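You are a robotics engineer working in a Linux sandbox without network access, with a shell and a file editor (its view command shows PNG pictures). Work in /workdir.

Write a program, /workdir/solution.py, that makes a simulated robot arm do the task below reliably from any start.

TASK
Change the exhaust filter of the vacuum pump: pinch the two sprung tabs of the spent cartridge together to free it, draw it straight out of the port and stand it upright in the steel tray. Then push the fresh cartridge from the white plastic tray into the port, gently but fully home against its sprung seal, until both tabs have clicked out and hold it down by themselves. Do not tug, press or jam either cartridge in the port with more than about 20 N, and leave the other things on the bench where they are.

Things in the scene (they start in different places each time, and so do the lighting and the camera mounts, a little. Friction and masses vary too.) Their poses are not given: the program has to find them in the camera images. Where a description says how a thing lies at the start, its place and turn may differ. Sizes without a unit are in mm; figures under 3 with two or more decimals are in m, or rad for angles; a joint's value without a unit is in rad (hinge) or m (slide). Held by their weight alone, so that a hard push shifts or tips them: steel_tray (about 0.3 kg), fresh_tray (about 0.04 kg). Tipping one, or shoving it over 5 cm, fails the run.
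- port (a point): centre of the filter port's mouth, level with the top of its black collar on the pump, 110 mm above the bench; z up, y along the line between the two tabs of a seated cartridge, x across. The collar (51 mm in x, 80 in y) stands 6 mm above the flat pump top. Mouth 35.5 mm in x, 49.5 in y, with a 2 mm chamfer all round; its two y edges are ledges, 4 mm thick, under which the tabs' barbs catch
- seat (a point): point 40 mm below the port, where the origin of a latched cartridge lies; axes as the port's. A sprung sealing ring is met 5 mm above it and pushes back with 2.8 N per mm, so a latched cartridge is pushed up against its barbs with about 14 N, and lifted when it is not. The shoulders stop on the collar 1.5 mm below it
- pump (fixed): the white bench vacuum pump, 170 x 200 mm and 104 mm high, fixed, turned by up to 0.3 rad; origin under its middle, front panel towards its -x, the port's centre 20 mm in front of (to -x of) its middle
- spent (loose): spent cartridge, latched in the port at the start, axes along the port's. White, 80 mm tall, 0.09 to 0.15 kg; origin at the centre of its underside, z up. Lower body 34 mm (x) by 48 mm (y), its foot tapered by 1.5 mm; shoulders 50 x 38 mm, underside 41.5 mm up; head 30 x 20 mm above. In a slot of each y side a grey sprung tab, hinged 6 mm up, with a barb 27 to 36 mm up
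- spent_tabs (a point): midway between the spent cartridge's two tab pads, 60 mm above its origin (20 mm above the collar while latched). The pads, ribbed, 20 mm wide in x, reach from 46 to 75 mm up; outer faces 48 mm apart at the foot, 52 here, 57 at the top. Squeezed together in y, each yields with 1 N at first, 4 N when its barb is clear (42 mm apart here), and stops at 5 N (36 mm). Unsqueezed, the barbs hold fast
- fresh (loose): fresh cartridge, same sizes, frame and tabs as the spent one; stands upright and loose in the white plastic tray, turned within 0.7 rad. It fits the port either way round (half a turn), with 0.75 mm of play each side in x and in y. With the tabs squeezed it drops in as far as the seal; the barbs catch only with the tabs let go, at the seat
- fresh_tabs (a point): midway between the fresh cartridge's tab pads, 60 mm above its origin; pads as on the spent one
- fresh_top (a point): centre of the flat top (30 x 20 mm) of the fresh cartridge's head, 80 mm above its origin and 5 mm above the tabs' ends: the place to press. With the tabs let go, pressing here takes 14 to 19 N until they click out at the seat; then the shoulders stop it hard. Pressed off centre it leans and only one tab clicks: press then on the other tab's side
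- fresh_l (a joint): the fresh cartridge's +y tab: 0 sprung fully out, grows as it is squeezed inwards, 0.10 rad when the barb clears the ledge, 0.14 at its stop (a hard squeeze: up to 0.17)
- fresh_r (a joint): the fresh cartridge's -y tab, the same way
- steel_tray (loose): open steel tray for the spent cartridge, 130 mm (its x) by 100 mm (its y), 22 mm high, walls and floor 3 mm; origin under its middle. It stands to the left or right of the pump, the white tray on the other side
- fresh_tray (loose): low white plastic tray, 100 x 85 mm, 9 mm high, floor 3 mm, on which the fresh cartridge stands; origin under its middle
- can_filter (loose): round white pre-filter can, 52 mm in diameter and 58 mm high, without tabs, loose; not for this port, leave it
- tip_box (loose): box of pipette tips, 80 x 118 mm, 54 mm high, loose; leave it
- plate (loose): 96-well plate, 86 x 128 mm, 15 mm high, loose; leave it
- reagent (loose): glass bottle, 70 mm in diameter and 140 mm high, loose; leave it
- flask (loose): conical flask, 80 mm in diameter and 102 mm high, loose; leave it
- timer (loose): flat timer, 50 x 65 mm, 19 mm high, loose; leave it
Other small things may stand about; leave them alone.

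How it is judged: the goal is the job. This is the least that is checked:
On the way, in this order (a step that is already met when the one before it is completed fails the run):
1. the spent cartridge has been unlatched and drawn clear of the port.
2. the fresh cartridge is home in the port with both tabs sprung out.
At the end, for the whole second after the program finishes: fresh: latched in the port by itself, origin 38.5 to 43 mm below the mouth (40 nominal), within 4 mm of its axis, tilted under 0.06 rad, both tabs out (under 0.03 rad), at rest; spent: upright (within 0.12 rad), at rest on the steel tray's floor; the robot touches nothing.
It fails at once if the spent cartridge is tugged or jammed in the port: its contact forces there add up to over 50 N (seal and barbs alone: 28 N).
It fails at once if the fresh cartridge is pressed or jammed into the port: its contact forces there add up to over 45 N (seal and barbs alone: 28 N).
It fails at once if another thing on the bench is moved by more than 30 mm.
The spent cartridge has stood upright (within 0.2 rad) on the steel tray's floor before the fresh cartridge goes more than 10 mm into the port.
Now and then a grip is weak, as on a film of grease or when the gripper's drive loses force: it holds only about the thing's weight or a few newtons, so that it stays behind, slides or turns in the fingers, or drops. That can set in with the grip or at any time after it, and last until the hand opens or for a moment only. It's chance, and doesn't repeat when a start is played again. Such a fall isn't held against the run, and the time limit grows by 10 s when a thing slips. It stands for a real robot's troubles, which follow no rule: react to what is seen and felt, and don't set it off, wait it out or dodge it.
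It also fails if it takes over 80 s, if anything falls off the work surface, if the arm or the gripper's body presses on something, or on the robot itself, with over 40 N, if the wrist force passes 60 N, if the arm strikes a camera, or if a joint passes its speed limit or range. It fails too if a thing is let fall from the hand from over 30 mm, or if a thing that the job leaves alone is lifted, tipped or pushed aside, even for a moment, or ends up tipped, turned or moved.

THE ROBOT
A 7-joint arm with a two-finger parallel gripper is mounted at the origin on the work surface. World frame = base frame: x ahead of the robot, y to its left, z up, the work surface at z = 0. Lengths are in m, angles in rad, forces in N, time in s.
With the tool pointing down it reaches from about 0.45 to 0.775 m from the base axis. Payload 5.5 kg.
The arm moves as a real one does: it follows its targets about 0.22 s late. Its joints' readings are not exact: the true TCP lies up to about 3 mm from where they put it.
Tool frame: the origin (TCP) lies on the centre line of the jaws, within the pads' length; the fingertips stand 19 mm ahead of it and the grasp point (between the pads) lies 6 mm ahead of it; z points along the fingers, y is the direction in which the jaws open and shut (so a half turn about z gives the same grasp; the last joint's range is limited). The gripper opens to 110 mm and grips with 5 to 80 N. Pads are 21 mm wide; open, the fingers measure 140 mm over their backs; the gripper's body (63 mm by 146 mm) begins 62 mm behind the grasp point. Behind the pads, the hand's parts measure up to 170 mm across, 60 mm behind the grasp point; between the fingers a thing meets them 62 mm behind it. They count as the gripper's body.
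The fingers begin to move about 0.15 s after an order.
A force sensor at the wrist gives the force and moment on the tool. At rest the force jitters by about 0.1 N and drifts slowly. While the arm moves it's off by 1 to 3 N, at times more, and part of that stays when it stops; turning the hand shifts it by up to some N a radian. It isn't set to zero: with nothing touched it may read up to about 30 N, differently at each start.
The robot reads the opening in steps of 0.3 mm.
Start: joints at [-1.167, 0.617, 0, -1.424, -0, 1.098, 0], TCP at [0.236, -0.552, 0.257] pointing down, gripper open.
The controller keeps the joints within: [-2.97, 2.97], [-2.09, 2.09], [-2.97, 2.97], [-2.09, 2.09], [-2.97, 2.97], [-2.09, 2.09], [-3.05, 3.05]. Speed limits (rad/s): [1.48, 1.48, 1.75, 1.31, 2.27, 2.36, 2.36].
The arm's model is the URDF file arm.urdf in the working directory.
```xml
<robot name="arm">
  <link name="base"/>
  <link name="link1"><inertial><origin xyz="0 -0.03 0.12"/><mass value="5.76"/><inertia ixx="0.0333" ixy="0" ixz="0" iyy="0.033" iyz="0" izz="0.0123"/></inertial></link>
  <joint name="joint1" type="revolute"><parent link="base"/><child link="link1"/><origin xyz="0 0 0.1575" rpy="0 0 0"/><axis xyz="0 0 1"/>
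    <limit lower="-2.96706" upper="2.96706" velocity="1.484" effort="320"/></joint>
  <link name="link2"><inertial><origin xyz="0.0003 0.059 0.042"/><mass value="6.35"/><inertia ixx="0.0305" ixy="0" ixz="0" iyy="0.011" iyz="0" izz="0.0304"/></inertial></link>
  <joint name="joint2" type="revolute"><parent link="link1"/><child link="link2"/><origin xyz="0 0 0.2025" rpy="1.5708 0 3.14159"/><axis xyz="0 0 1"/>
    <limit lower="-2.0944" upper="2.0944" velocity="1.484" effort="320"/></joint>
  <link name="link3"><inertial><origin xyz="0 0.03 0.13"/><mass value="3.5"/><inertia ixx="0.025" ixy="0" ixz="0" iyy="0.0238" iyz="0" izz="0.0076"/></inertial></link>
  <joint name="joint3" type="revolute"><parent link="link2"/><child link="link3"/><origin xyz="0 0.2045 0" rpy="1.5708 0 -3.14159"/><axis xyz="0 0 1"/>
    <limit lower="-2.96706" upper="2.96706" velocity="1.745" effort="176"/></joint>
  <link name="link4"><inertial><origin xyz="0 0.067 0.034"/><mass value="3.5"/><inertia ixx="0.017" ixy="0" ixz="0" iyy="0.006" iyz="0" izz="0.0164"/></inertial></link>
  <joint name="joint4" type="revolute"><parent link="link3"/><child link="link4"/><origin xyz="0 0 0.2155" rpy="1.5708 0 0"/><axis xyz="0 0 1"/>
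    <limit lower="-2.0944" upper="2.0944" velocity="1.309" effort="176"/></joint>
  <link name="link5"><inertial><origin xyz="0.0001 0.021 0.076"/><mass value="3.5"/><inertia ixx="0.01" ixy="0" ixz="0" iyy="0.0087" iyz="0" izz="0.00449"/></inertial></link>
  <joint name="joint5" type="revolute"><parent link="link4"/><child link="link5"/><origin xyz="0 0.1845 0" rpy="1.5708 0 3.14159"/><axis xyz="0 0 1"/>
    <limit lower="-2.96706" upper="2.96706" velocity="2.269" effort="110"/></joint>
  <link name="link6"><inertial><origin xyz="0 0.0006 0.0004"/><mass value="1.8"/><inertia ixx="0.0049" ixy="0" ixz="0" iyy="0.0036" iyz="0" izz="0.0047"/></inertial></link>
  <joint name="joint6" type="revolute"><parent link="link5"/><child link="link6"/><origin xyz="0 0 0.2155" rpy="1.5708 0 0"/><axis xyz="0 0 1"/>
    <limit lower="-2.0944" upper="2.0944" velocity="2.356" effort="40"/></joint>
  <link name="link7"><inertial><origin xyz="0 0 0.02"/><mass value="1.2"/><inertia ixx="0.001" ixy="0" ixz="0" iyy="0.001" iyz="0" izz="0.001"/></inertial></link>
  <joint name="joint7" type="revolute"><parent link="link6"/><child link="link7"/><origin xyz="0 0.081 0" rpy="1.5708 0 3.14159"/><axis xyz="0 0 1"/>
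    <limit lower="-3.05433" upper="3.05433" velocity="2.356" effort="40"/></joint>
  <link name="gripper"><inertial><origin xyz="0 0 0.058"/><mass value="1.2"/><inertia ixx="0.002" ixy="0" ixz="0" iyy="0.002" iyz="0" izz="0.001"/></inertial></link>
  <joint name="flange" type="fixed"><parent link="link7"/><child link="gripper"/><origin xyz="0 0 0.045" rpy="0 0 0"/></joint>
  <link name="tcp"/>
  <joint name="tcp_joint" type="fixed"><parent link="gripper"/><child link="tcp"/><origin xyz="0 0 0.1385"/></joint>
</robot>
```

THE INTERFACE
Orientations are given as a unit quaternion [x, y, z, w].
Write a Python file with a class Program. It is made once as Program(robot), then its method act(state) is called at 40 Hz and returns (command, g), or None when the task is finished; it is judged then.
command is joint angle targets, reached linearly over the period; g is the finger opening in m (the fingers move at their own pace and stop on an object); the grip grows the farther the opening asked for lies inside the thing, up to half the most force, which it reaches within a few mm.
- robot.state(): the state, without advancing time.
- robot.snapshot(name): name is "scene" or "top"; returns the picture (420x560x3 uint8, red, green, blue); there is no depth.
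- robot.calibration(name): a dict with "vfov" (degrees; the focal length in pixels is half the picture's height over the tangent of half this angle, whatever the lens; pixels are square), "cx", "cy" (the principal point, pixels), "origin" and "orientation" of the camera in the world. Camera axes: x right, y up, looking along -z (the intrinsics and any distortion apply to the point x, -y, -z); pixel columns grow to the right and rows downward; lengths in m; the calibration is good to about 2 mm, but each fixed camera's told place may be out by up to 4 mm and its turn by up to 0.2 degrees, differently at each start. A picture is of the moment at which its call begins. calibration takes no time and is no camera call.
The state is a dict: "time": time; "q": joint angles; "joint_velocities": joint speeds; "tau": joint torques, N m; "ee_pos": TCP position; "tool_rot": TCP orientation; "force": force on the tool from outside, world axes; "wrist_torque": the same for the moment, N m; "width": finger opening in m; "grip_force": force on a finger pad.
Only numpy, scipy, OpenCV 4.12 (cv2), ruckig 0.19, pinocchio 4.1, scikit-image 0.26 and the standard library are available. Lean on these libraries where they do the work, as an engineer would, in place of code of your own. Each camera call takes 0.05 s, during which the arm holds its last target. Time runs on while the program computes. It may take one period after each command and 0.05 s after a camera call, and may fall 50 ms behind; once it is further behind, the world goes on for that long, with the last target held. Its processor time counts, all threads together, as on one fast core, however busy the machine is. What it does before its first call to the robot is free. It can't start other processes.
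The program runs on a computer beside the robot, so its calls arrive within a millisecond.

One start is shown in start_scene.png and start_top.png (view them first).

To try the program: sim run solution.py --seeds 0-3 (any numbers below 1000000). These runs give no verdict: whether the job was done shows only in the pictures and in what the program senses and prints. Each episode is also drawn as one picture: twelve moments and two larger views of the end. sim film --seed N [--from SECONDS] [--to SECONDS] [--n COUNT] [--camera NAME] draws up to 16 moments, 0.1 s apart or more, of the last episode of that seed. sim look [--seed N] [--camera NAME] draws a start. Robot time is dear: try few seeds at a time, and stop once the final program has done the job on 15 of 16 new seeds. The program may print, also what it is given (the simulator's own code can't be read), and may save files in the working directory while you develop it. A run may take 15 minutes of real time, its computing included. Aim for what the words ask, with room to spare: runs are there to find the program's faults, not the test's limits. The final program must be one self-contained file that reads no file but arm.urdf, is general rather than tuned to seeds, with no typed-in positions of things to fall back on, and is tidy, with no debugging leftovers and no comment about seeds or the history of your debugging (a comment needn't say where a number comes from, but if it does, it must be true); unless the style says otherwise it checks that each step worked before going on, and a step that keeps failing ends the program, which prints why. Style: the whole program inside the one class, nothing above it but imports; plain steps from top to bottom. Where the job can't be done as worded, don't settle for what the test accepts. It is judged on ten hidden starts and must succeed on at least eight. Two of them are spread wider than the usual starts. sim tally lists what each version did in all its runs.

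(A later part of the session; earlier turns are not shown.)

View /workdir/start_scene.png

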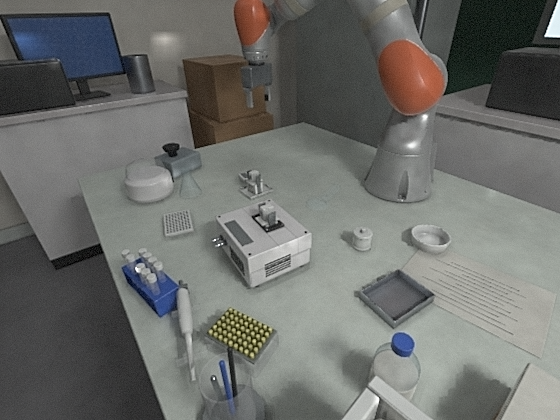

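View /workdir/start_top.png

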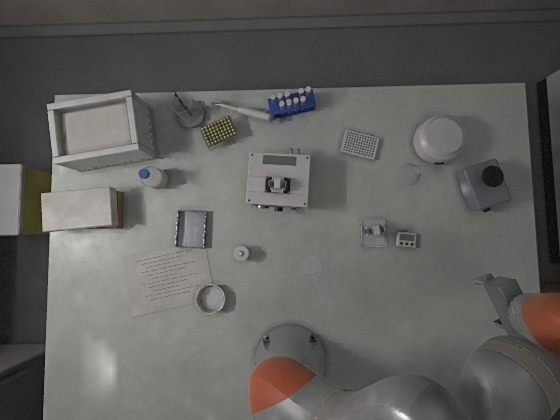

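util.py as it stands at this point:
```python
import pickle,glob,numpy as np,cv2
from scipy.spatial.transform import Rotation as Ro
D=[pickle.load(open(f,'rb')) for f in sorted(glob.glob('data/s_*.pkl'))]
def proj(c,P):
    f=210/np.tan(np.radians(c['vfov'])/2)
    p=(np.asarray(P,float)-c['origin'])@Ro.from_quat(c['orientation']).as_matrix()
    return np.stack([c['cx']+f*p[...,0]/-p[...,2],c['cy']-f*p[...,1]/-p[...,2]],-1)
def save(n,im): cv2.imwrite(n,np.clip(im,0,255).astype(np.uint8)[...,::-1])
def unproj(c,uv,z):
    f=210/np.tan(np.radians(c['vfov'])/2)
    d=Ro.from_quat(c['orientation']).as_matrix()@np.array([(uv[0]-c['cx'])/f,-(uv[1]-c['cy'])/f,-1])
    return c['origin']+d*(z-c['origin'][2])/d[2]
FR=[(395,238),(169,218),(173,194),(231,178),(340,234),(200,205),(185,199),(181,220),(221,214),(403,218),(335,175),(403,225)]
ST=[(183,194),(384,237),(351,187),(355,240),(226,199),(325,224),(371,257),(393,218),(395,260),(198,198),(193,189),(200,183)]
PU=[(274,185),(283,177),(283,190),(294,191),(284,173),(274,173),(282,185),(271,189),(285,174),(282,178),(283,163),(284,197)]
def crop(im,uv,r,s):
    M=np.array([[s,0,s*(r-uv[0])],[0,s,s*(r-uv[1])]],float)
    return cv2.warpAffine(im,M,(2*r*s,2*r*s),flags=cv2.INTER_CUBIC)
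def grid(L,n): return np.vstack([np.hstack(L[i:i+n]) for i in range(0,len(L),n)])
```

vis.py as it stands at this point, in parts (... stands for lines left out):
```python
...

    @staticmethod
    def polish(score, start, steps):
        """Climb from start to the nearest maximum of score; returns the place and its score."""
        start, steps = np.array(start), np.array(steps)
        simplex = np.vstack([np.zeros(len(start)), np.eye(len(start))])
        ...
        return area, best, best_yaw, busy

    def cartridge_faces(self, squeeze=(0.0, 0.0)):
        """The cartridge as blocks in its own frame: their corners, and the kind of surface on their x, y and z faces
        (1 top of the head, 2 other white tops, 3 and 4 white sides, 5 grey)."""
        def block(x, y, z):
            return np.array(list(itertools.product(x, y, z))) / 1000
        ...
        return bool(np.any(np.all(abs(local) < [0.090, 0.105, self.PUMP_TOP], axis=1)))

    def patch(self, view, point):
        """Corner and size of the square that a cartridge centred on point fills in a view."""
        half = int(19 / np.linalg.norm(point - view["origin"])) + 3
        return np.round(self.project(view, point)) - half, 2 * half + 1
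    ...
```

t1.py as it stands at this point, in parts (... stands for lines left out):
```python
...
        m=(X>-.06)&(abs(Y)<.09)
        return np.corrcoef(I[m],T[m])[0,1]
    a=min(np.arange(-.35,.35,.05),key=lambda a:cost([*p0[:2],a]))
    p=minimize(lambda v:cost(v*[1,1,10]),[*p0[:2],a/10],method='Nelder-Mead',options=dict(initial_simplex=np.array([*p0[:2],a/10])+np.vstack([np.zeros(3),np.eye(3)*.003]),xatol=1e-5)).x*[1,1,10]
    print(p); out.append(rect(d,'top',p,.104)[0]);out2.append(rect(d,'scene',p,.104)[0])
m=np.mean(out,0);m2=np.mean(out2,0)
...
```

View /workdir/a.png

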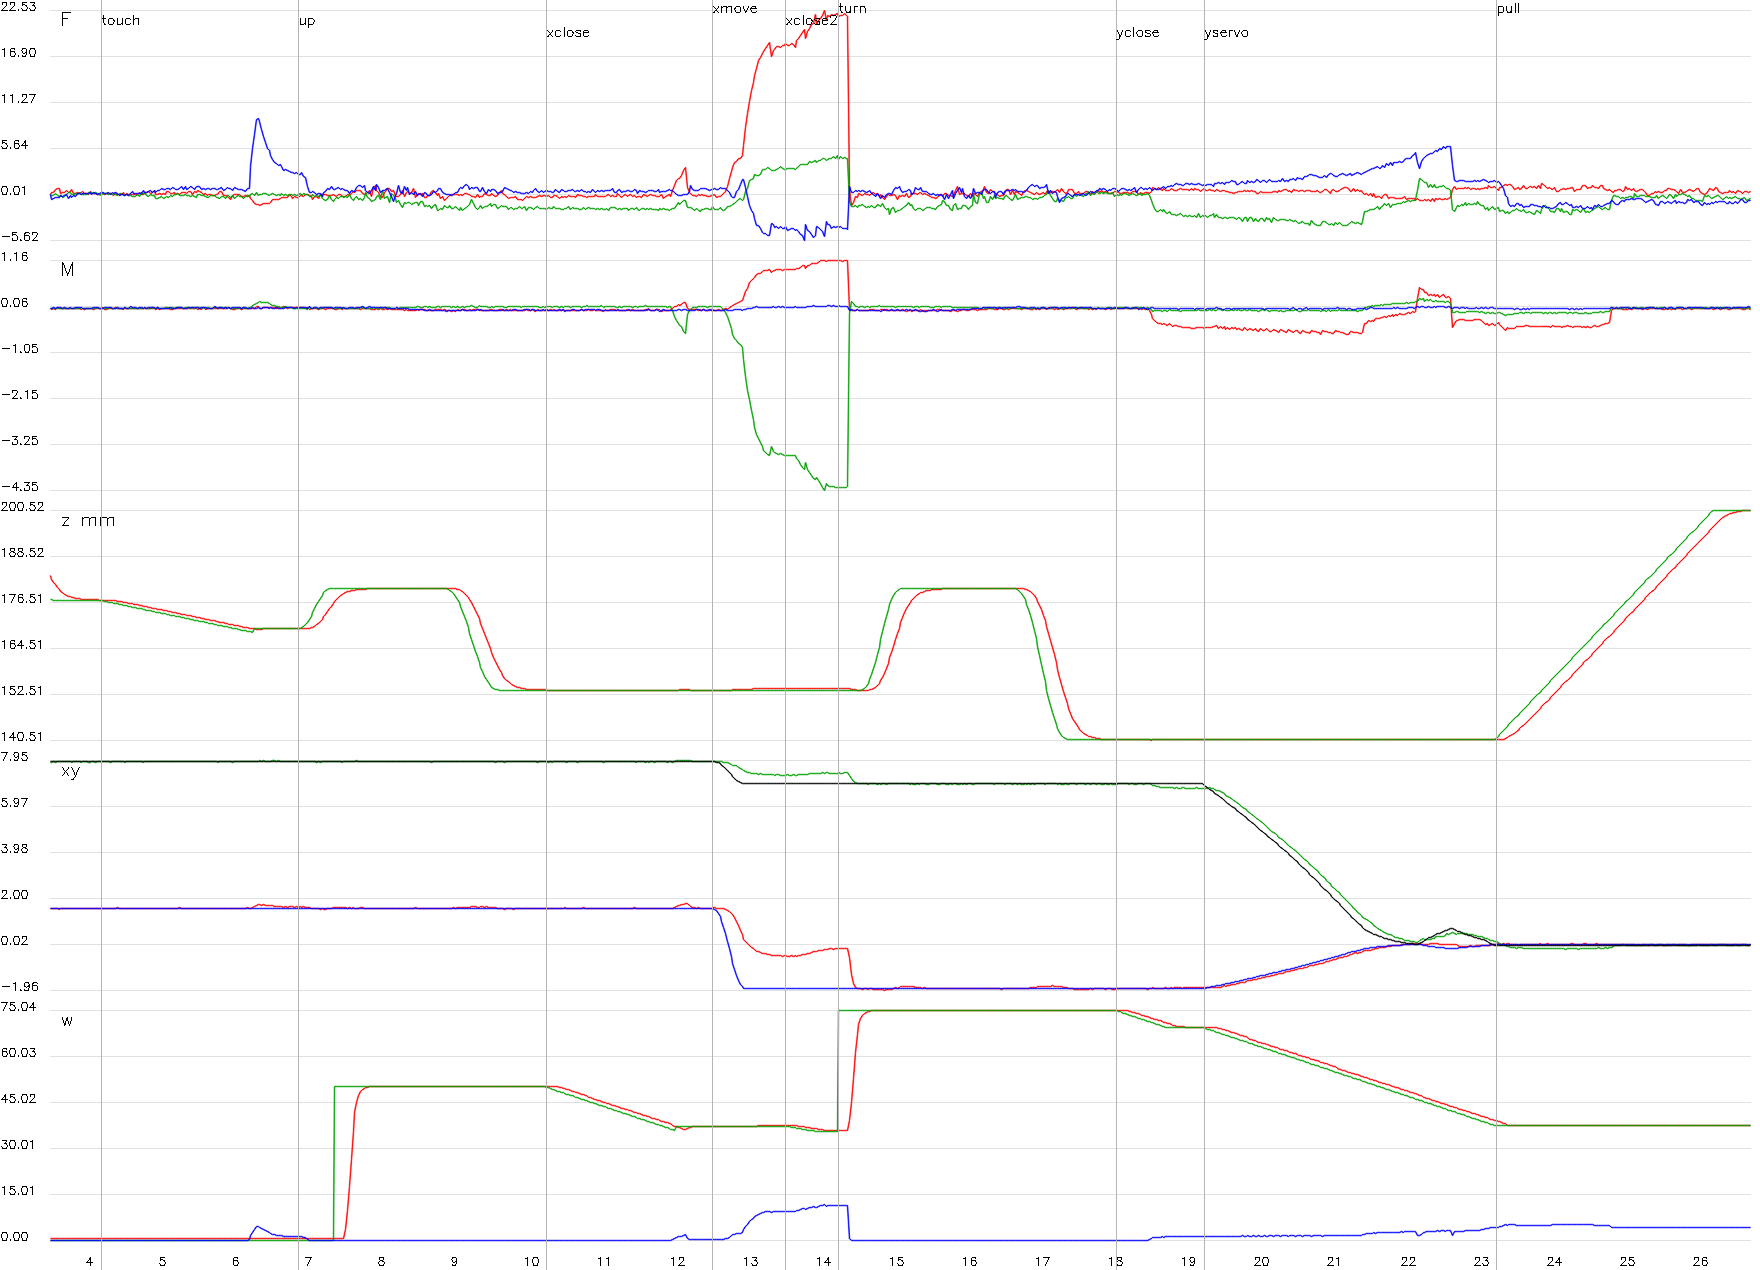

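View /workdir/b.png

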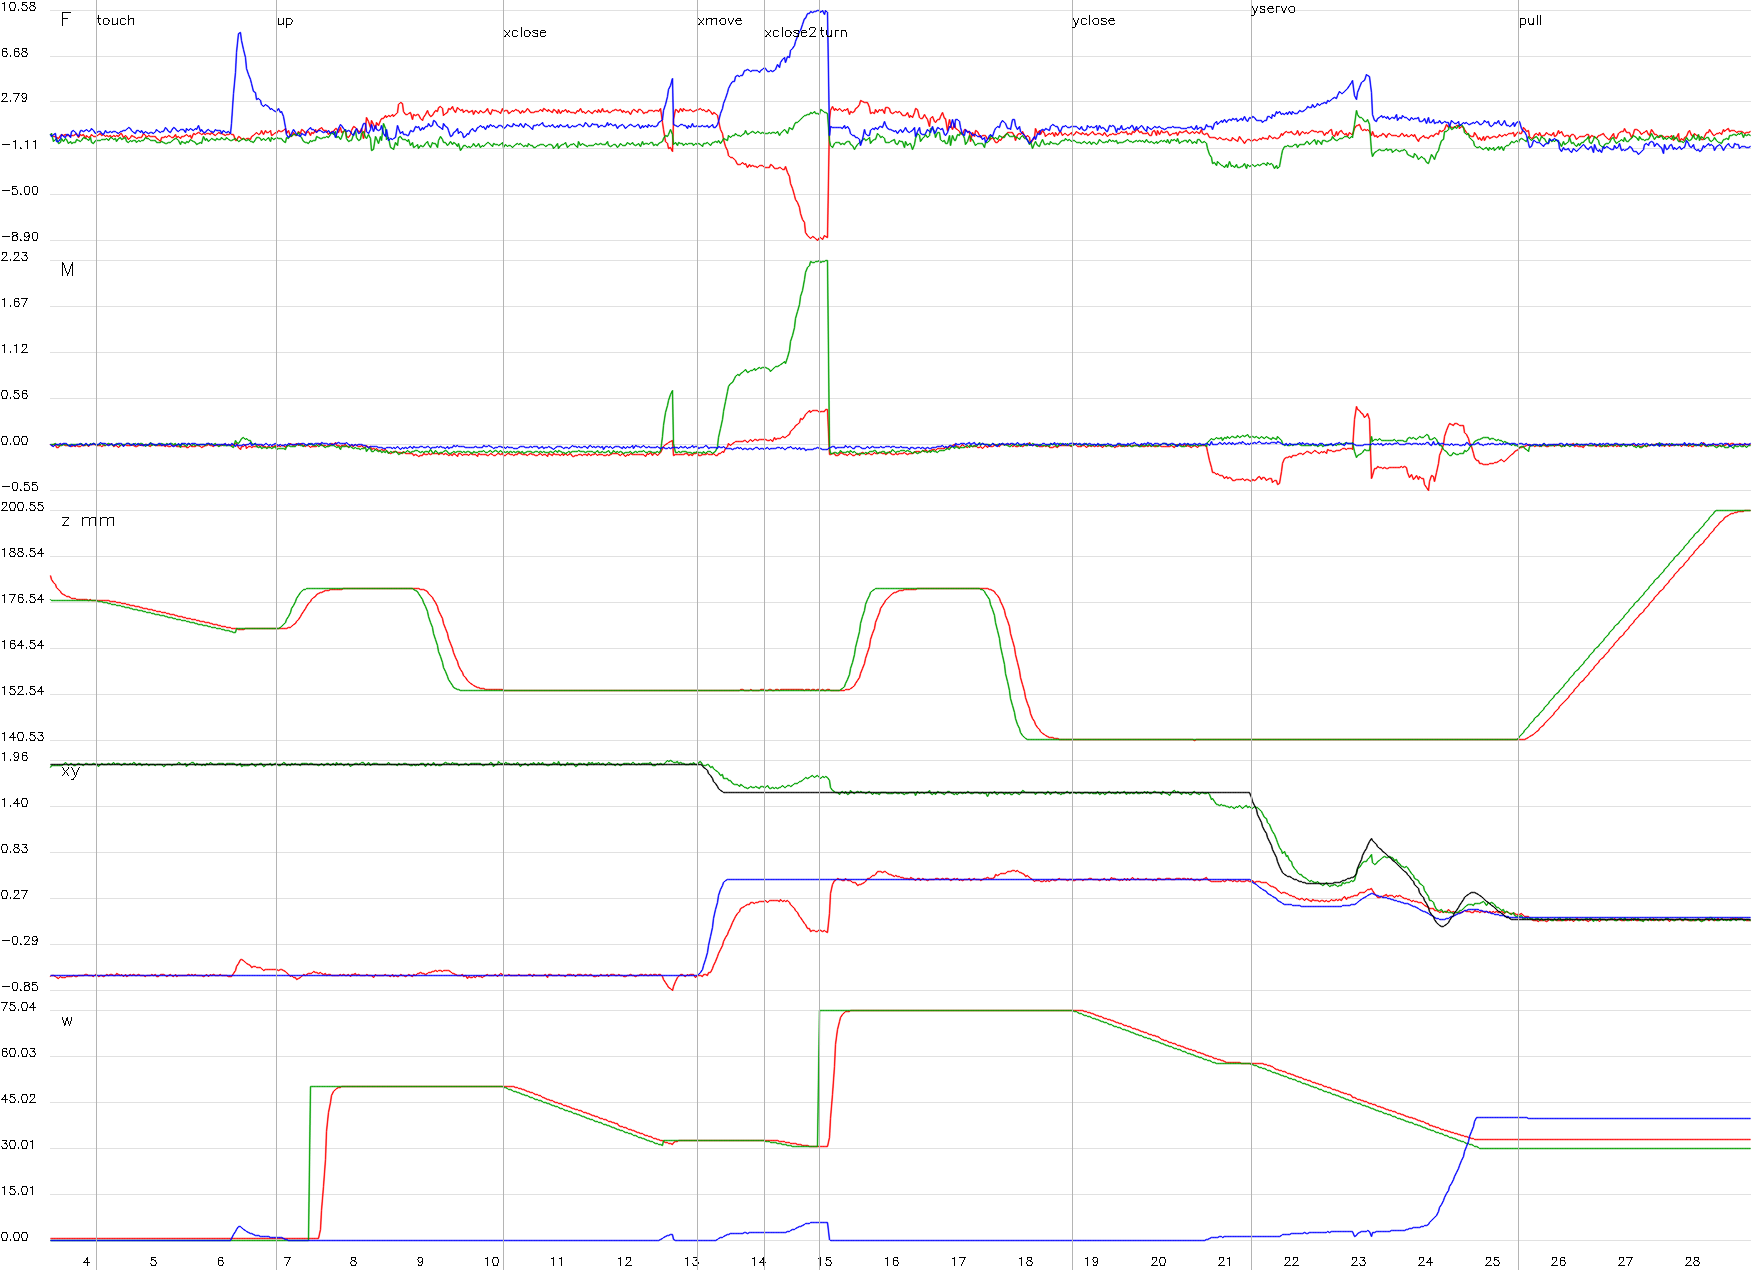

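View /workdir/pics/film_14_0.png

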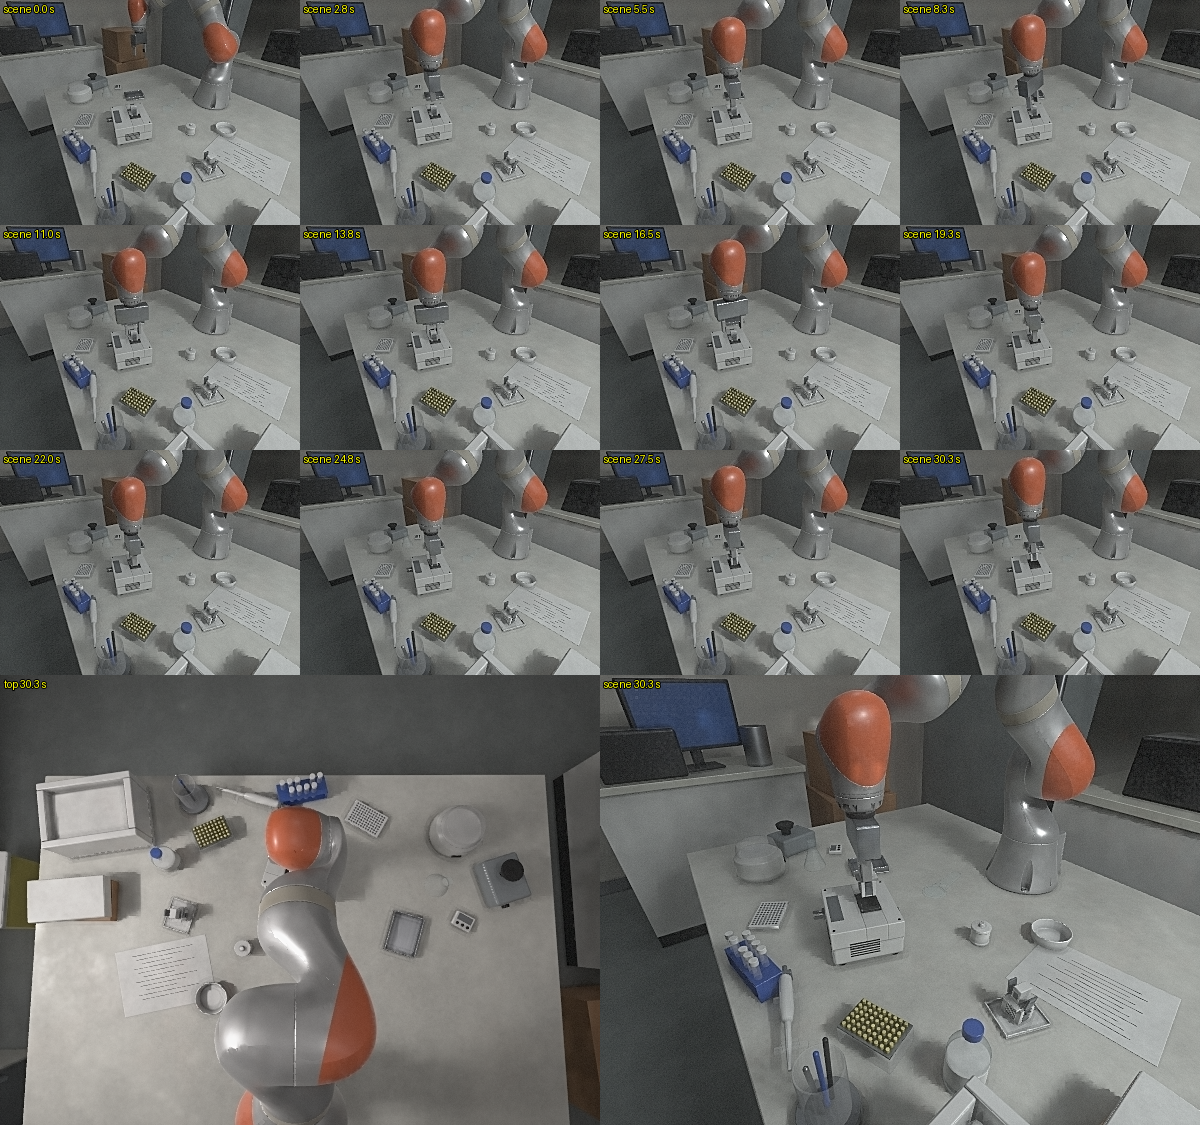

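```bash
cd /workdir; cat > solution.py <<'E'
import itertools

import cv2
import numpy as np
import pinocchio as pin
import ruckig
from scipy.optimize import minimize
from scipy.spatial.transform import Rotation


class Program:
    """Changes the pump's exhaust filter.

    The cameras give every pose to within some millimetres; touch then finds the port more exactly.
    Each step is a generator that sets the hand's target and yields once per control period.
    A pose is (x, y, yaw). The hand points down, and at a cartridge's yaw its jaws face the tabs.
    """

    DT = 1 / 40
    TRIES = 3

    PUMP_TOP = 0.104
    PORT_Z = 0.110
    FLOOR = 0.003          # height of a tray's floor
    TIPS_ON_HEAD = 0.099   # TCP above a cartridge's origin, with the fingertips on its head
    HOLD_HEAD = 0.087      # the same, pinching its head
    HOLD_TABS = 0.070      # the same, pinching its tabs
    SEAL = 0.005           # how far the seal lifts an unlatched cartridge
    SLIP = 0.022           # how far a cartridge can slide down the fingers and still be held
    TRAVEL_Z = 0.210
    HEAD, TABS = 0.030, 0.057             # widths of the head in x and over the tabs in y
    OPEN, SQUEEZE = 0.080, 0.029          # openings that clear and that grip the tabs
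    LEVER = 0.20                          # from the wrist sensor to the pads

    BENCH = np.array([[0.20, -0.60], [0.78, 0.60]])        # corners of the searched area
    CELL = 0.002                                           # grid step of plan views
    TONES = np.float32([0.2, -0.05, -0.2, -0.25, -0.55])   # usual log brightness of a cartridge's surfaces

    def __init__(self, robot):
        cv2.setNumThreads(1)
        self.arm = pin.buildModelFromUrdf("arm.urdf")
        self.arm_data = self.arm.createData()
        self.tcp = self.arm.getFrameId("tcp")
        self.cartridge = self.cartridge_model()
        self.robot = robot
        self.state = robot.state()
        self.q = np.array(self.state["q"])
        self.pos = np.array(self.state["ee_pos"])
        self.yaw = self.q[0] + np.pi - self.q[6]
        self.opening = self.state["width"]
        self.steps = self.job()

    def act(self, state):
        self.state = state
        try:
            next(self.steps)
        except StopIteration:
            return None
        except RuntimeError as reason:
            print(f"Stopped: {reason}.")
            return None
        return self.joint_targets(), self.opening

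    # ------------------------------------------------------------------ the job

    def job(self):
        self.survey()
        yield from self.gauge_port()
        yield from self.draw_spent()
        yield from self.stand_spent()
        yield from self.fetch_fresh()
        yield from self.insert_fresh()
        yield from self.latch_fresh()
        print("Done: the fresh cartridge is latched and the spent one stands in the steel tray.")

    def survey(self):
        """Find the port, the fresh cartridge, the steel tray and the bottle's cap."""
        self.look()
        self.port, score = self.find_port()
        if score < 0.6:
            raise RuntimeError("the pump's port is not to be seen")
        self.port_seen = self.port.copy()
        self.latched_tabs = self.tab_edges()
        white_trays, steel_trays = self.find_trays((0.100, 0.085), 0.008, 0.0, 6), self.find_trays((0.130, 0.100), 0.020, 0.5, 4)
        _, guess = max(self.guess_cartridge(tray[:2], 0.03) for tray in white_trays)
        self.fresh, score = self.fit_cartridge(guess)
        if score < 0.3:
            raise RuntimeError("the fresh cartridge is not to be seen")
        across = [tray for tray in steel_trays if (tray[1] - self.port[1]) * (self.fresh[1] - self.port[1]) < 0]
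        if not across:
            raise RuntimeError("the steel tray is not to be seen")
        self.steel = across[0]
        self.caps = self.find_caps()

    def gauge_port(self):
        """Feel the latched cartridge for the port's true height, x and y."""
        self.opening = 0.0
        nominal = self.PORT_Z - 0.040 + self.TIPS_ON_HEAD
        yield from self.move(self.port + [0, 0, np.pi / 2], 0.20, turn_room=True)
        yield from self.move(z=nominal + 0.005)
        if not (yield from self.feel_down(nominal - 0.006, 0.005, 2.0)):
            raise RuntimeError("there is no cartridge where the port was seen")
        self.latched_z = self.contact_z
        self.z_error = self.latched_z - nominal
        yield from self.move(z=self.latched_z + 0.004)
        yield from self.set_opening(self.HEAD + 0.022)
        yield from self.move(z=self.latched_z - 0.014)
        self.port[:2] += yield from self.feel_centre(self.HEAD, 0.012)
        self.opening = self.OPEN
        yield from self.move(z=self.latched_z + 0.005)
        yield from self.move(self.port)
        yield from self.move(z=self.latched_z - self.TIPS_ON_HEAD + self.HOLD_TABS + self.SEAL)
        self.port[:2] += yield from self.feel_centre(self.TABS, 0.016)
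        yield from self.move(self.port)

    def draw_spent(self):
        """Squeeze the spent cartridge's tabs and draw it straight up, yielding sideways."""
        for _ in range(self.TRIES):
            yield from self.tare()
            while self.opening > self.SQUEEZE:
                self.opening = max(self.SQUEEZE, self.opening - 0.02 * self.DT)
                self.give_way()
                yield
            for _ in range(20):
                self.give_way()
                yield
            if self.holding() and (yield from self.draw_up(self.pos[2] + 0.040)):
                yield from self.move(z=self.TRAVEL_Z)
                if self.holding():
                    return
            print("The spent cartridge stayed in the port; gripping it again.")
            yield from self.regrip_in_port()
        raise RuntimeError("the spent cartridge does not come out of the port")

    def regrip_in_port(self):
        """Let go, feel how high the cartridge in the port stands, and put the fingers round its tabs."""
        yield from self.set_opening(self.OPEN)
        yield from self.move(z=max(self.pos[2], self.latched_z + 0.020))
        yield from self.set_opening(0.0)
        yield from self.move(self.port, self.latched_z + 0.020)
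        if not (yield from self.feel_down(self.latched_z - 0.003, 0.008, 2.0)):
            raise RuntimeError("the cartridge is neither in the hand nor in the port")
        head_z = max(self.contact_z, self.latched_z + self.SEAL)
        yield from self.move(z=head_z + 0.004)
        yield from self.set_opening(self.TABS + 0.010)
        yield from self.move(z=head_z - self.TIPS_ON_HEAD + self.HOLD_TABS)

    def stand_spent(self):
        """Stand the held cartridge in the steel tray, the hand turned clear of the bottle."""
        spots = [np.array([*self.corrected(self.steel)[:2], self.yaw + turn]) for turn in (0, 0.5, -0.5, 1, -1, 1.5)]
        spot = max(spots, key=lambda pose: min(self.clearance(pose), 0.03))
        yield from self.move(spot)
        yield from self.set_down()
        yield from self.move(z=self.TRAVEL_Z - 0.02)

    def set_down(self):
        stand_z = self.FLOOR + self.z_error + self.HOLD_TABS
        yield from self.move(z=stand_z + self.SLIP)
        if not self.holding():
            raise RuntimeError("dropped")
        yield from self.feel_down(stand_z - 0.006, 0.010, 2.5)
        yield from self.open_gently(self.TABS + 0.012)

    def fetch_fresh(self):
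        """Square the fresh cartridge up by its head, then lift it by its tabs."""
        pose = self.corrected(self.fresh)
        base_z = self.FLOOR + self.z_error
        self.opening = self.HEAD + 0.030
        yield from self.move(pose + [0, 0, np.pi / 2], turn_room=True)
        yield from self.wait(0.2)
        self.look()
        _, guess = self.guess_cartridge(self.steel[:2], 0.04)
        print("spent", self.fit_cartridge(guess), self.steel)
        yield from self.move(z=base_z + self.HOLD_HEAD)
        yield from self.close_gently(self.HEAD - 0.002)
        print("head", self.state["width"], self.state["grip_force"])
        yield from self.open_gently(self.HEAD + 0.006)
        self.opening = self.OPEN - 0.005
        yield from self.move(z=base_z + self.TIPS_ON_HEAD + 0.006)
        yield from self.move(pose)
        yield from self.move(z=base_z + self.HOLD_TABS)
        yield from self.close_gently(self.SQUEEZE)
        yield from self.move(z=self.TRAVEL_Z)
        if not self.holding():
            raise RuntimeError("fresh lost")

    def insert_fresh(self):
        yield from self.move(self.port)
        if not self.holding():
            raise RuntimeError("fresh lost 2")
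        seal_z = self.latched_z - self.TIPS_ON_HEAD + self.HOLD_TABS + self.SEAL
        mouth_z = seal_z + 0.035
        yield from self.move(z=mouth_z + self.SLIP)
        if (yield from self.feel_down(mouth_z - 0.006, 0.010, 5.0)):
            raise RuntimeError("mouth")
        yield from self.feel_down(seal_z - 0.004, 0.015, 5.0, tare=False)
        print("seal", self.contact_z - seal_z)
        yield from self.open_gently(self.TABS + 0.012)

    def latch_fresh(self):
        yield from self.move(z=self.latched_z + 0.018)
        yield from self.set_opening(0.0)
        yield from self.move(self.port)
        yield from self.press()
        yield from self.move(z=self.TRAVEL_Z)
        yield from self.stand_aside()
        print("tabs", self.latched_tabs, self.tab_edges())

    def press(self):
        """Press the head until it is just below its latched height, or the push reaches its limit."""
        yield from self.tare()
        goal, limit = self.latched_z - 0.001, 19.5
        for _ in range(200):
            left, spare = self.state["ee_pos"][2] - goal, limit - self.push_up()
            if left < 0 or spare < 0.5:
                break
            self.pos[2] -= min(0.015, 0.0008 + 1.5 * left, 0.0008 * spare) * self.DT
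            yield
        self.pos[2] += 0.0001
        yield from self.wait(0.3)

    def stand_aside(self):
        """Swing the arm out of the top camera's view of the pump, and look."""
        x, y, _ = self.turn(-0.7) @ self.pos
        yield from self.move((x, y, self.yaw - 0.7), self.TRAVEL_Z + 0.03)
        yield from self.wait(0.3)
        self.look()

    def corrected(self, pose):
        """A seen pose, with the error taken out that touch found at the port."""
        return pose + self.port - self.port_seen

    def clearance(self, pose):
        """Distance from the hand's body to the nearest bottle cap, seen from above."""
        local = (self.caps - pose[:2]) @ self.turn(pose[2])[:2, :2]
        return np.linalg.norm(np.maximum(abs(local) - [0.032, 0.073], 0), axis=1).min(initial=1.0)

    # ------------------------------------------------------------------ moving

    def joint_targets(self):
        """Newton steps towards the hand's target, with the third joint held still."""
        rotation, free = self.turn(self.yaw) @ np.diag([1.0, -1.0, -1.0]), [0, 1, 3, 4, 5, 6]
        for _ in range(3):
            jacobian = pin.computeFrameJacobian(self.arm, self.arm_data, self.q, self.tcp, pin.LOCAL_WORLD_ALIGNED)
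            tool = pin.updateFramePlacement(self.arm, self.arm_data, self.tcp)
            error = np.r_[self.pos - tool.translation, pin.log3(rotation @ tool.rotation.T)]
            self.q[free] += np.linalg.solve(jacobian[:, free], error)
        return self.q.copy()

    def wait(self, seconds):
        for _ in range(round(seconds / self.DT)):
            yield

    def move(self, pose=None, z=None, turn_room=False):
        """Move to a pose and a height, on an arc round the base and by the shorter half turn of the wrist."""
        x, y, yaw = (*self.pos[:2], self.yaw) if pose is None else pose
        bearing = np.arctan2(self.pos[1], self.pos[0])
        start = [np.hypot(*self.pos[:2]), bearing, self.pos[2], self.yaw - bearing - np.pi]
        wrists = yaw - np.arctan2(y, x) + np.pi * np.arange(-4, 4)
        wrist = min(wrists[abs(wrists) < 2.8], key=lambda angle: abs(angle - start[3]))
        order, path = ruckig.InputParameter(4), ruckig.Trajectory(4)
        order.current_position = start
        order.target_position = [np.hypot(x, y), np.arctan2(y, x), self.pos[2] if z is None else z, wrist]
        order.max_velocity = [0.20, 0.8, 0.25, 1.9]
        order.max_acceleration = [0.8, 1.6, 1.0, 7.0]
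        order.max_jerk = [6.0, 10.0, 8.0, 50.0]
        order.synchronization = ruckig.Synchronization.Phase
        ruckig.Ruckig(4).calculate(order, path)
        for t in np.arange(self.DT, path.duration + self.DT, self.DT):
            radius, bearing, height, wrist = path.at_time(min(t, path.duration))[0]
            self.pos = np.array([radius * np.cos(bearing), radius * np.sin(bearing), height])
            self.yaw = wrist + bearing + np.pi
            yield
        for _ in range(40):
            if np.linalg.norm(self.state["ee_pos"] - self.pos) < 0.002 and abs(self.state["q"][6] - self.q[6]) < 0.05:
                break
            yield

    def set_opening(self, opening):
        self.opening = opening
        for _ in range(40):
            yield
            if abs(self.state["width"] - opening) < 0.002:
                break

    def ramp_opening(self, opening, speed):
        for self.opening in np.linspace(self.opening, opening, int(abs(opening - self.opening) / speed / self.DT) + 2):
            yield

    def close_gently(self, opening):
        yield from self.ramp_opening(opening, 0.05)
        yield from self.wait(0.35)

    def open_gently(self, opening):
        yield from self.ramp_opening(opening, 0.06)
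        yield from self.wait(0.15)

    # ------------------------------------------------------------------ feeling

    def holding(self):
        return self.SQUEEZE + 0.0015 < self.state["width"] < 0.042 and self.state["grip_force"] > 2.0

    def tare(self):
        """Let the arm settle, then take the wrist sensor's zero."""
        yield from self.wait(0.15)
        readings = []
        for _ in range(6):
            yield
            readings.append(np.r_[self.state["force"], self.state["wrist_torque"]])
        self.zero = np.mean(readings, axis=0)

    def push_up(self):
        return self.state["force"][2] - self.zero[2]

    def push_sideways(self):
        """Level force on the fingers, from the wrist's moment, which is steadier than its force reading."""
        moment = self.state["wrist_torque"] - self.zero[3:]
        return np.array([-moment[1], moment[0]]) / self.LEVER

    def give_way(self):
        """Shift the target along any sideways push."""
        push = self.push_sideways()
        push -= np.clip(push, -0.5, 0.5)
        self.pos[:2] += np.clip(0.0004 * push, -0.003, 0.003) * self.DT

    def feel_down(self, z, speed, force, tare=True):
        """Go down until something pushes back (True; the height is contact_z) or z is reached (False)."""
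        if tare:
            yield from self.tare()
        touched = False
        while not touched and self.state["ee_pos"][2] > z + 0.001:
            self.pos[2] -= speed * self.DT
            self.give_way()
            yield
            touched = self.push_up() > force
        self.contact_z = self.state["ee_pos"][2]
        if touched:
            self.pos[2] = self.contact_z + 0.1 * speed
            yield from self.wait(0.1)
            self.pos[2] = self.contact_z
        return touched

    def draw_up(self, z):
        """Pull up to z, yielding sideways; False if the cartridge holds fast or slips out."""
        start = self.pos[2]
        while self.pos[2] < z:
            if self.push_up() < -8.0 or not self.holding():
                self.pos[2] = self.state["ee_pos"][2] - 0.001
                return False
            self.pos[2] += min(0.035, 0.006 + 3.0 * (self.pos[2] - start)) * self.DT
            self.give_way()
            yield
        return True

    def feel_centre(self, width, speed):
        """Close on a fixed thing of known width until a finger touches; returns its offset from the hand."""
        yield from self.tare()
        axis = self.turn(self.yaw)[:2, 1]
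        while abs(self.push_sideways() @ axis) < 0.6 and self.state["grip_force"] < 0.6:
            if self.state["width"] < width - 0.004:
                raise RuntimeError("the spent cartridge is not between the fingers")
            self.opening -= speed * self.DT
            yield
        gap = max(self.state["width"] - width, 0.0)
        self.opening = self.state["width"] + 0.001
        return np.sign(self.push_sideways() @ axis) * gap / 2 * axis

    # ------------------------------------------------------------------ seeing

    def look(self):
        """Store each camera's picture, averaged over a few shots, with its projection."""
        self.views = {}
        for name in ("top", "scene"):
            cal = self.robot.calibration(name)
            rgb = np.mean([self.robot.snapshot(name) for _ in range(2)], axis=0, dtype=np.float32)
            log = np.log(rgb.mean(axis=2) + 10)
            focal = rgb.shape[0] / 2 / np.tan(np.radians(cal["vfov"]) / 2)
            lens = np.array([[focal, 0, -cal["cx"]], [0, -focal, -cal["cy"]], [0, 0, -1]])
            self.views[name] = dict(rgb=rgb, log=log, detail=self.detail(log), origin=np.array(cal["origin"]),
                                    matrix=lens @ Rotation.from_quat(cal["orientation"]).as_matrix().T)

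    @staticmethod
    def detail(image):
        return cv2.GaussianBlur(image, (0, 0), 0.7) - cv2.GaussianBlur(image, (0, 0), 2.5)

    @staticmethod
    def turn(yaw):
        c, s = np.cos(yaw), np.sin(yaw)
        return np.array([[c, -s, 0], [s, c, 0], [0, 0, 1]])

    @staticmethod
    def project(view, points):
        rays = (points - view["origin"]) @ view["matrix"].T
        return rays[..., :2] / rays[..., 2:]

    def grid(self, low, high, z, step=CELL):
        x, y = np.meshgrid(*[np.arange(a, b + step / 2, step) for a, b in zip(low, high)], indexing="ij")
        return np.stack([x, y, np.full_like(x, z)], axis=-1)

    def from_above(self, points, layer="log"):
        """The top camera's picture, sampled at a grid of world points."""
        top = self.views["top"]
        pixels = self.project(top, points).astype(np.float32)
        return cv2.remap(top[layer], pixels, None, cv2.INTER_CUBIC, borderMode=cv2.BORDER_REPLICATE)

    @staticmethod
    def polish(score, start, steps):
        """Climb from start to the nearest maximum of score; returns the place and its score."""
        start, steps = np.array(start), np.array(steps)
        simplex = np.vstack([np.zeros(len(start)), np.eye(len(start))])
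        best = minimize(lambda v: -score(start + v * steps), simplex[0], method="Nelder-Mead",
                        options=dict(initial_simplex=simplex, xatol=0.05, fatol=1e-3, maxfev=150))
        return start + best.x * steps, -best.fun

    def find_port(self):
        """Match the dark marks on the pump's top (collar, label, screws); returns the port's pose and a score."""
        local = self.grid((-0.06, -0.096), (0.10, 0.096), 0.0)
        x, y = local[..., 0], abs(local[..., 1])

        def inside(*margins):
            return np.clip(np.min(margins, axis=0) / 0.004 + 0.5, 0, 1)

        collar = inside(0.0255 - abs(x), 0.040 - y, y - 0.020 - 0.010 * (abs(x) < 0.016))
        label = inside(0.015 - abs(x - 0.081), 0.055 - y)
        screws = inside(0.003 - np.hypot(abs(x - 0.020) - 0.075, y - 0.090))
        pattern = -(collar + 0.5 * label + screws).astype(np.float32)
        beside_cartridge = (abs(x) > 0.030) | (y > 0.032)
        local[..., 2] = np.where((abs(x) < 0.035) & (y < 0.050), self.PORT_Z, self.PUMP_TOP)

        guesses = []
        for yaw in np.arange(-0.6, 0.61, 0.075):
            area = self.grid((0.25, -0.55), (0.90, 0.55), self.PUMP_TOP) @ self.turn(yaw).T
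            match = cv2.matchTemplate(self.from_above(area), pattern, cv2.TM_CCOEFF_NORMED)
            _, score, _, (col, row) = cv2.minMaxLoc(match)
            guesses.append((score, *(area[row, col] - self.turn(yaw) @ local[0, 0])[:2], yaw))

        def agreement(pose):
            seen = self.from_above(local @ self.turn(pose[2]).T + [pose[0], pose[1], 0])
            return np.corrcoef(seen[beside_cartridge], pattern[beside_cartridge])[0, 1]

        return self.polish(agreement, max(guesses)[1:], (0.002, 0.002, 0.03))

    def tab_edges(self):
        """How far out the upper ends of the two tabs in the port stand, against the black collar."""
        strip = self.grid((-0.007, 0.016), (0.007, 0.035), self.PORT_Z + 0.035, 0.0005)
        edges = []
        for side in (1, -1):
            points = (strip * [1, side, 1]) @ self.turn(self.port_seen[2]).T + [*self.port_seen[:2], 0]
            profile = self.from_above(points).mean(axis=0)
            edges.append(strip[0, np.argmin(np.gradient(profile)), 1])
        return np.array(edges)

    def find_trays(self, size, height, emptiness, count):
        """Poses at which a rectangular rim fits best, the best first; emptiness weighs a plain inside."""
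        cell = 0.003
        area = self.grid(*self.BENCH, height, cell)
        plan = self.from_above(area)
        slope = np.dstack([cv2.Sobel(plan, cv2.CV_32F, *order, scale=1 / 8) for order in ((0, 1), (1, 0))])
        best, best_yaw = np.zeros(plan.shape), np.zeros(plan.shape)
        half = (np.array(size) - 0.003) / 2 / cell
        for yaw in np.arange(-np.pi / 2, np.pi / 2, np.pi / 36):
            axes = self.turn(yaw)[:2, :2].T
            steep = abs(slope @ axes.T.astype(np.float32))
            sides = []
            for normal, along in ((0, 1), (1, 0)):
                line = np.zeros((49, 49), np.float32)
                cv2.line(line, *[np.round(24 + s * half[along] * axes[along, ::-1]).astype(int) for s in (-1, 1)], 1.0, 2)
                edge = cv2.filter2D(steep[..., normal] / (steep[..., 0] + steep[..., 1] + 0.025), -1, line / line.sum())
                for s in (-1, 1):
                    shift = np.c_[np.eye(2), s * half[normal] * axes[normal, ::-1]]
                    sides.append(cv2.warpAffine(edge, shift, edge.shape[::-1]))
            score = (np.mean(sides, axis=0) + np.min(sides, axis=0)) / 2
            best_yaw[score > best] = yaw
            best = np.maximum(best, score)
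        best -= emptiness * cv2.blur(np.tanh(np.linalg.norm(slope, axis=2) / 0.04), (17, 17))
        best[np.linalg.norm(area[..., :2] - self.port[:2], axis=2) < 0.135] = -1
        poses = []
        for _ in range(count):
            at = np.unravel_index(np.argmax(best), best.shape)
            poses.append(np.array([*area[at][:2], best_yaw[at], best[at]]))
            best[np.linalg.norm(area - area[at], axis=2) < 0.06] = -1
        self.dbg = poses
        return [p[:3] for p in poses]

    def find_caps(self):
        """Points of anything blue, taken to be at the height of the bottle's cap."""
        area = self.grid(*self.BENCH, 0.135, 0.004)
        red, _, blue = np.moveaxis(self.from_above(area, "rgb"), 2, 0)
        return area[blue > 1.5 * red + 10][:, :2]

    @staticmethod
    def cartridge_model():
        """The cartridge as blocks in its own frame: their corners, and the kind of surface on their x, y and z
        faces (1 top of the head, 2 other white tops, 3 and 4 white sides, 5 grey)."""
        def block(x, y, z):
            return np.array(list(itertools.product(x, y, z))) / 1000

        white, grey = (3, 4, 2), (5, 5, 5)
        blocks = [(block((-17, 17), (-20, 20), (0, 41.5)), white), (block((-25, 25), (-19, 19), (41.5, 45.5)), white),
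                  (block((-15, 15), (-10, 10), (45.5, 80)), (3, 4, 1))]
        pad = block((-10, 10), (20, 24), (46, 75))
        pad[1::2, 1] += 0.0045
        flank = [(pad, grey), (block((-8, 8), (20, 24), (6, 46)), grey),
                 (block((-17, -9), (20, 24), (0, 41.5)), white), (block((9, 17), (20, 24), (0, 41.5)), white)]
        for side in (1, -1):
            blocks += [(corners * [1, side, 1], kinds) for corners, kinds in flank]
            blocks.append((block((15 * side, 15.2 * side), (-4, 4), (56, 72)), grey))
        return np.array([corners for corners, _ in blocks]), [kinds for _, kinds in blocks]

    def draw(self, view, place, rotation, corner, size):
        """Draw the cartridge into a square patch of a view; returns each pixel's share of the kinds of surface."""
        blocks, kinds = self.cartridge
        pixels = self.project(view, blocks @ rotation.T + place) - corner
        pixels = np.round((3 * pixels + 1) * 16).astype(np.int32)
        eye = (view["origin"] - place) @ rotation
        faces = np.array([[0, 1, 3, 2], [4, 5, 7, 6], [0, 1, 5, 4], [2, 3, 7, 6], [0, 2, 6, 4], [1, 3, 7, 5]])
        facing = (blocks[:, 7] - blocks[:, 0]) * eye > 0
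        nearness = blocks.mean(axis=1) * np.sign(eye)
        canvas = np.zeros((3 * size, 3 * size), np.uint8)
        for i in np.lexsort((nearness[:, 0], np.round(nearness[:, 2] / 0.02), np.round(nearness[:, 1] / 0.03))):
            for axis in range(3):
                cv2.fillConvexPoly(canvas, pixels[i, faces[2 * axis + facing[i, axis]]], kinds[i][axis], shift=4)
        shares = [cv2.resize(cv2.compare(canvas, kind, cv2.CMP_EQ), (size, size), interpolation=cv2.INTER_AREA)
                  for kind in range(1, 6)]
        return np.dstack(shares).astype(np.float32) / 255

    def clear_views(self, point):
        """The top view, and the scene view unless the pump hides the point in it."""
        scene = self.views["scene"]
        ray = point + np.linspace(0.01, 0.4, 80)[:, None] * (scene["origin"] - point)
        local = (ray - [*self.port[:2], 0]) @ self.turn(self.port[2]) - [0.020, 0, 0]
        hidden = np.any(np.all(abs(local) < [0.090, 0.105, self.PUMP_TOP], axis=1))
        return [self.views["top"]] if hidden else [self.views["top"], scene]

    def patch(self, view, point):
        """Corner and size of the square that a cartridge centred on point fills in a view."""
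        half = int(19 / np.linalg.norm(point - view["origin"])) + 3
        return np.round(self.project(view, point)) - half, 2 * half + 1

    def guess_cartridge(self, near, reach):
        """Template search for an upright cartridge within reach of a place; returns a score and a pose."""
        base, middle = np.array([*near, self.FLOOR]), np.array([0, 0, 0.045])
        views = self.clear_views(base + middle)
        area = self.grid(base[:2] - reach, base[:2] + reach, self.FLOOR)
        guesses = []
        for yaw in np.arange(-np.pi / 2, np.pi / 2, np.pi / 16):
            total = 0
            for view in views:
                corner, size = self.patch(view, base + middle)
                template = self.detail(self.draw(view, base, self.turn(yaw), corner, size) @ self.TONES)
                shift = self.project(view, area + middle) - self.project(view, base + middle)
                pad = int(abs(shift).max()) + 3
                window = cv2.getRectSubPix(view["detail"], (size + 2 * pad,) * 2, tuple(corner + size // 2))
                match = cv2.matchTemplate(window, template, cv2.TM_CCOEFF_NORMED)
                if view is not views[0]:
                    match = cv2.dilate(match, np.ones((3, 3)))   # the cameras may disagree by a pixel or two
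                total = total + cv2.remap(match, (shift + pad).astype(np.float32), None, cv2.INTER_LINEAR)
            at = np.unravel_index(np.argmax(total), total.shape)
            guesses.append((total[at] / len(views), (*area[at][:2], yaw)))
        return max(guesses)

    def likeness(self, view, place, rotation, corner, size):
        """The share of a patch's detail that a cartridge explains, its surfaces' tones fitted to the light."""
        shares = self.draw(view, place, rotation, corner, size)
        weight = np.sqrt(cv2.GaussianBlur(shares.sum(axis=2), (0, 0), 1.5)).ravel()
        drawn = self.detail(shares).reshape(-1, 5) * weight[:, None]
        seen = cv2.getRectSubPix(view["detail"], (size, size), tuple(corner + size // 2)).ravel() * weight
        usual = drawn @ self.TONES
        rest = seen - max(usual @ seen, 0) / (usual @ usual + 1e-9) * usual
        rest = rest - drawn @ np.linalg.solve(drawn.T @ drawn + 0.5 * np.eye(5), drawn.T @ rest)
        return 1 - (rest @ rest + 1e-9) / (seen @ seen + 1e-9)

    def fit_cartridge(self, guess):
        """Refine a cartridge's pose; the place is the top camera's, the yaw that of both. Returns it and a score."""
        middle = np.array([*guess[:2], self.FLOOR + 0.045])
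        views = self.clear_views(middle)
        patches = [self.patch(view, middle) for view in views]

        def agreement(p):
            places = ([p[0], p[1], self.FLOOR], [p[0] + p[3], p[1] + p[4], self.FLOOR])
            return np.mean([self.likeness(view, np.array(place), self.turn(p[2]), *patch)
                            for view, place, patch in zip(views, places, patches)])

        fit, score = self.polish(agreement, (*guess, 0, 0), (0.002, 0.002, 0.1, 0.003, 0.003))
        return fit[:3], score
E
cat > dev_tail.py <<'E'

_Base = Program
class Program(_Base):
    def __init__(self, robot):
        self.log=[]; self.looks=[]
        super().__init__(robot)
    def look(self):
        super().look()
        self.looks.append(dict(t=self.state['time'],**{n+'_cal':self.robot.calibration(n) for n in self.views},**{n:[v['rgb'].astype(np.uint8)] for n,v in self.views.items()}))
    def act(self,state):
        g=self.steps; names=[]
        while g is not None and hasattr(g,'gi_code'): names.append(g.gi_code.co_name); g=g.gi_yieldfrom
        self.log.append((names[-1] if names[-1]!='wait' else names[-2],state,self.pos.copy(),self.yaw,self.opening))
        r=super().act(state)
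        if r is None or len(self.log)%200==0:
            if r is None or state['time']>74:
                import pickle
                n='%.4f'%self.port_seen[0]
                pickle.dump(self.log,open('logs/log_%s.pkl'%n,'wb')); pickle.dump(self.looks,open('logs/looks_%s.pkl'%n,'wb'))
                print('log',n,'port err',((self.port-self.port_seen)*1e3).round(1),'z',round(self.z_error*1e3,1),'fresh',self.fresh.round(3),'steel',self.steel.round(3),'clear',round(self.clearance(self.fresh),3))
        return r
E
mkdir -p logs; cat > t5.py <<'E'
from util import *
import time
from solution import Program
class R:
    def __init__(s,d): s.d=d;s.i=0
    def state(s): return D[0]['state']
    def calibration(s,n): return s.d[n+'_cal']
    def snapshot(s,n): s.i+=1; return s.d[n][s.i%len(s.d[n])]
if __name__=='__main__':
  for d,st in zip(D,ST):
    p=Program(R(d));t=time.time();p.survey();print(round(time.time()-t,2),p.port.round(3),p.fresh.round(3),(p.steel[:2]-unproj(d['top_cal'],st,.01)[:2]).round(3),[round(x[3],2) for x in p.dbg],p.latched_tabs,len(p.caps),round(p.clearance(p.fresh),3))
E
python t5.py; cat solution.py dev_tail.py > dev.py; sim run dev.py --seeds 0-1
```

```text
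1.23 [0.579 0.028 0.269] [ 0.404 -0.377  0.013] [-0.002 -0.002] [np.float64(0.54), np.float64(0.25), np.float64(0.22), np.float64(0.21)] [0.029  0.0285] 42 0.778
1.28 [ 0.599 -0.007 -0.291] [ 0.479  0.376 -0.122] [-0.004  0.012] [np.float64(0.42), np.float64(0.21), np.float64(0.18), np.float64(0.18)] [0.0295 0.0285] 33 0.127
1.2 [ 0.563 -0.007 -0.245] [ 0.562  0.369 -0.128] [-0.004  0.01 ] [np.float64(0.39), np.float64(0.29), np.float64(0.22), np.float64(0.21)] [0.03  0.028] 26 0.047
1.28 [ 0.54  -0.019  0.048] [ 0.595  0.203 -0.232] [0.001 0.005] [np.float64(0.43), np.float64(0.37), np.float64(0.2), np.float64(0.18)] [0.031 0.029] 18 0.186
1.24 [ 0.622  0.004 -0.254] [ 0.429 -0.187 -1.591] [-0.002 -0.003] [np.float64(0.45), np.float64(0.33), np.float64(0.25), np.float64(0.2)] [0.03   0.0285] 15 0.626
1.26 [ 0.61   0.021 -0.132] [ 0.515  0.289 -1.185] [-0.008  0.008] [np.float64(0.32), np.float64(0.28), np.float64(0.24), np.float64(0.2)] [0.03   0.0285] 20 0.076
1.33 [ 0.584 -0.009 -0.073] [0.534 0.324 0.917] [ 0.    -0.001] [np.float64(0.4), np.float64(0.22), np.float64(0.17), np.float64(0.16)] [0.0295 0.0275] 27 0.087
1.32 [0.565 0.024 0.171] [0.463 0.328 0.136] [-0.005  0.007] [np.float64(0.44), np.float64(0.24), np.float64(0.23), np.float64(0.2)] [0.03   0.0285] 27 0.115
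1.32 [ 0.623 -0.015  0.165] [ 0.5    0.22  -1.247] [-0.002  0.005] [np.float64(0.42), np.float64(0.21), np.float64(0.21), np.float64(0.19)] [0.03  0.028] 2 0.147
1.23 [ 0.592  0.025 -0.164] [ 0.484 -0.39  -0.439] [-0.003 -0.   ] [np.float64(0.44), np.float64(0.2), np.float64(0.2), np.float64(0.18)] [0.03  0.029] 37 0.732
1.2 [ 0.627 -0.015 -0.213] [ 0.603 -0.192 -0.138] [-0.    -0.007] [np.float64(0.45), np.float64(0.22), np.float64(0.19), np.float64(0.18)] [0.0295 0.028 ] 9 0.535
1.29 [ 0.54   0.004 -0.278] [ 0.445 -0.395 -1.591] [-0.003  0.   ] [np.float64(0.45), np.float64(0.27), np.float64(0.23), np.float64(0.2)] [0.03  0.028] 12 0.808
seed 0: ran (54.59 s, 1.54 s of it while the program computed)
  peaks (forces smoothed over 0.04 s; joint_speed as a share of its limit): {'wrist_N': 23.87, 'joint_speed': 0.79}
  printed:
    spent (array([ 0.4110395 , -0.3373136 , -0.25752185]), np.float64(0.4472369759444024)) [ 0.41       -0.339      -0.34906585]
    head 0.029744 39.98272776603699
    seal -0.001913247959709069
    tabs [0.03   0.0285] [0.03   0.0285]
    Done: the fresh cartridge is latched and the spent one stands in the steel tray.
    log 0.5991 port err [-1.5 -0.8  0. ] z 0.6 fresh [ 0.479  0.376 -0.116] steel [ 0.41  -0.339 -0.349] clear 0.127
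seed 1: ran (51.78 s, 1.5 s of it while the program computed)
  peaks (forces smoothed over 0.04 s; joint_speed as a share of its limit): {'wrist_N': 15.32, 'joint_speed': 0.8}
  printed:
    spent (array([0.56520746, 0.34411968, 0.29884958]), np.float64(0.5767670872220698)) [ 5.66000000e-01  3.45000000e-01 -1.77635684e-15]
    head 0.029744 39.73633037225227
    seal 0.02923629919921955
    tabs [0.0285 0.029 ] [0.029 0.029]
    Done: the fresh cartridge is latched and the spent one stands in the steel tray.
    log 0.5792 port err [ 5.5 -6.6  0. ] z 0.6 fresh [ 0.404 -0.377  0.004] steel [ 0.566  0.345 -0.   ] clear 0.777
seed 0 drawn, picture: /workdir/pics/film_16_0.png
seed 1 drawn, picture: /workdir/pics/film_16_1.png
2 run
```

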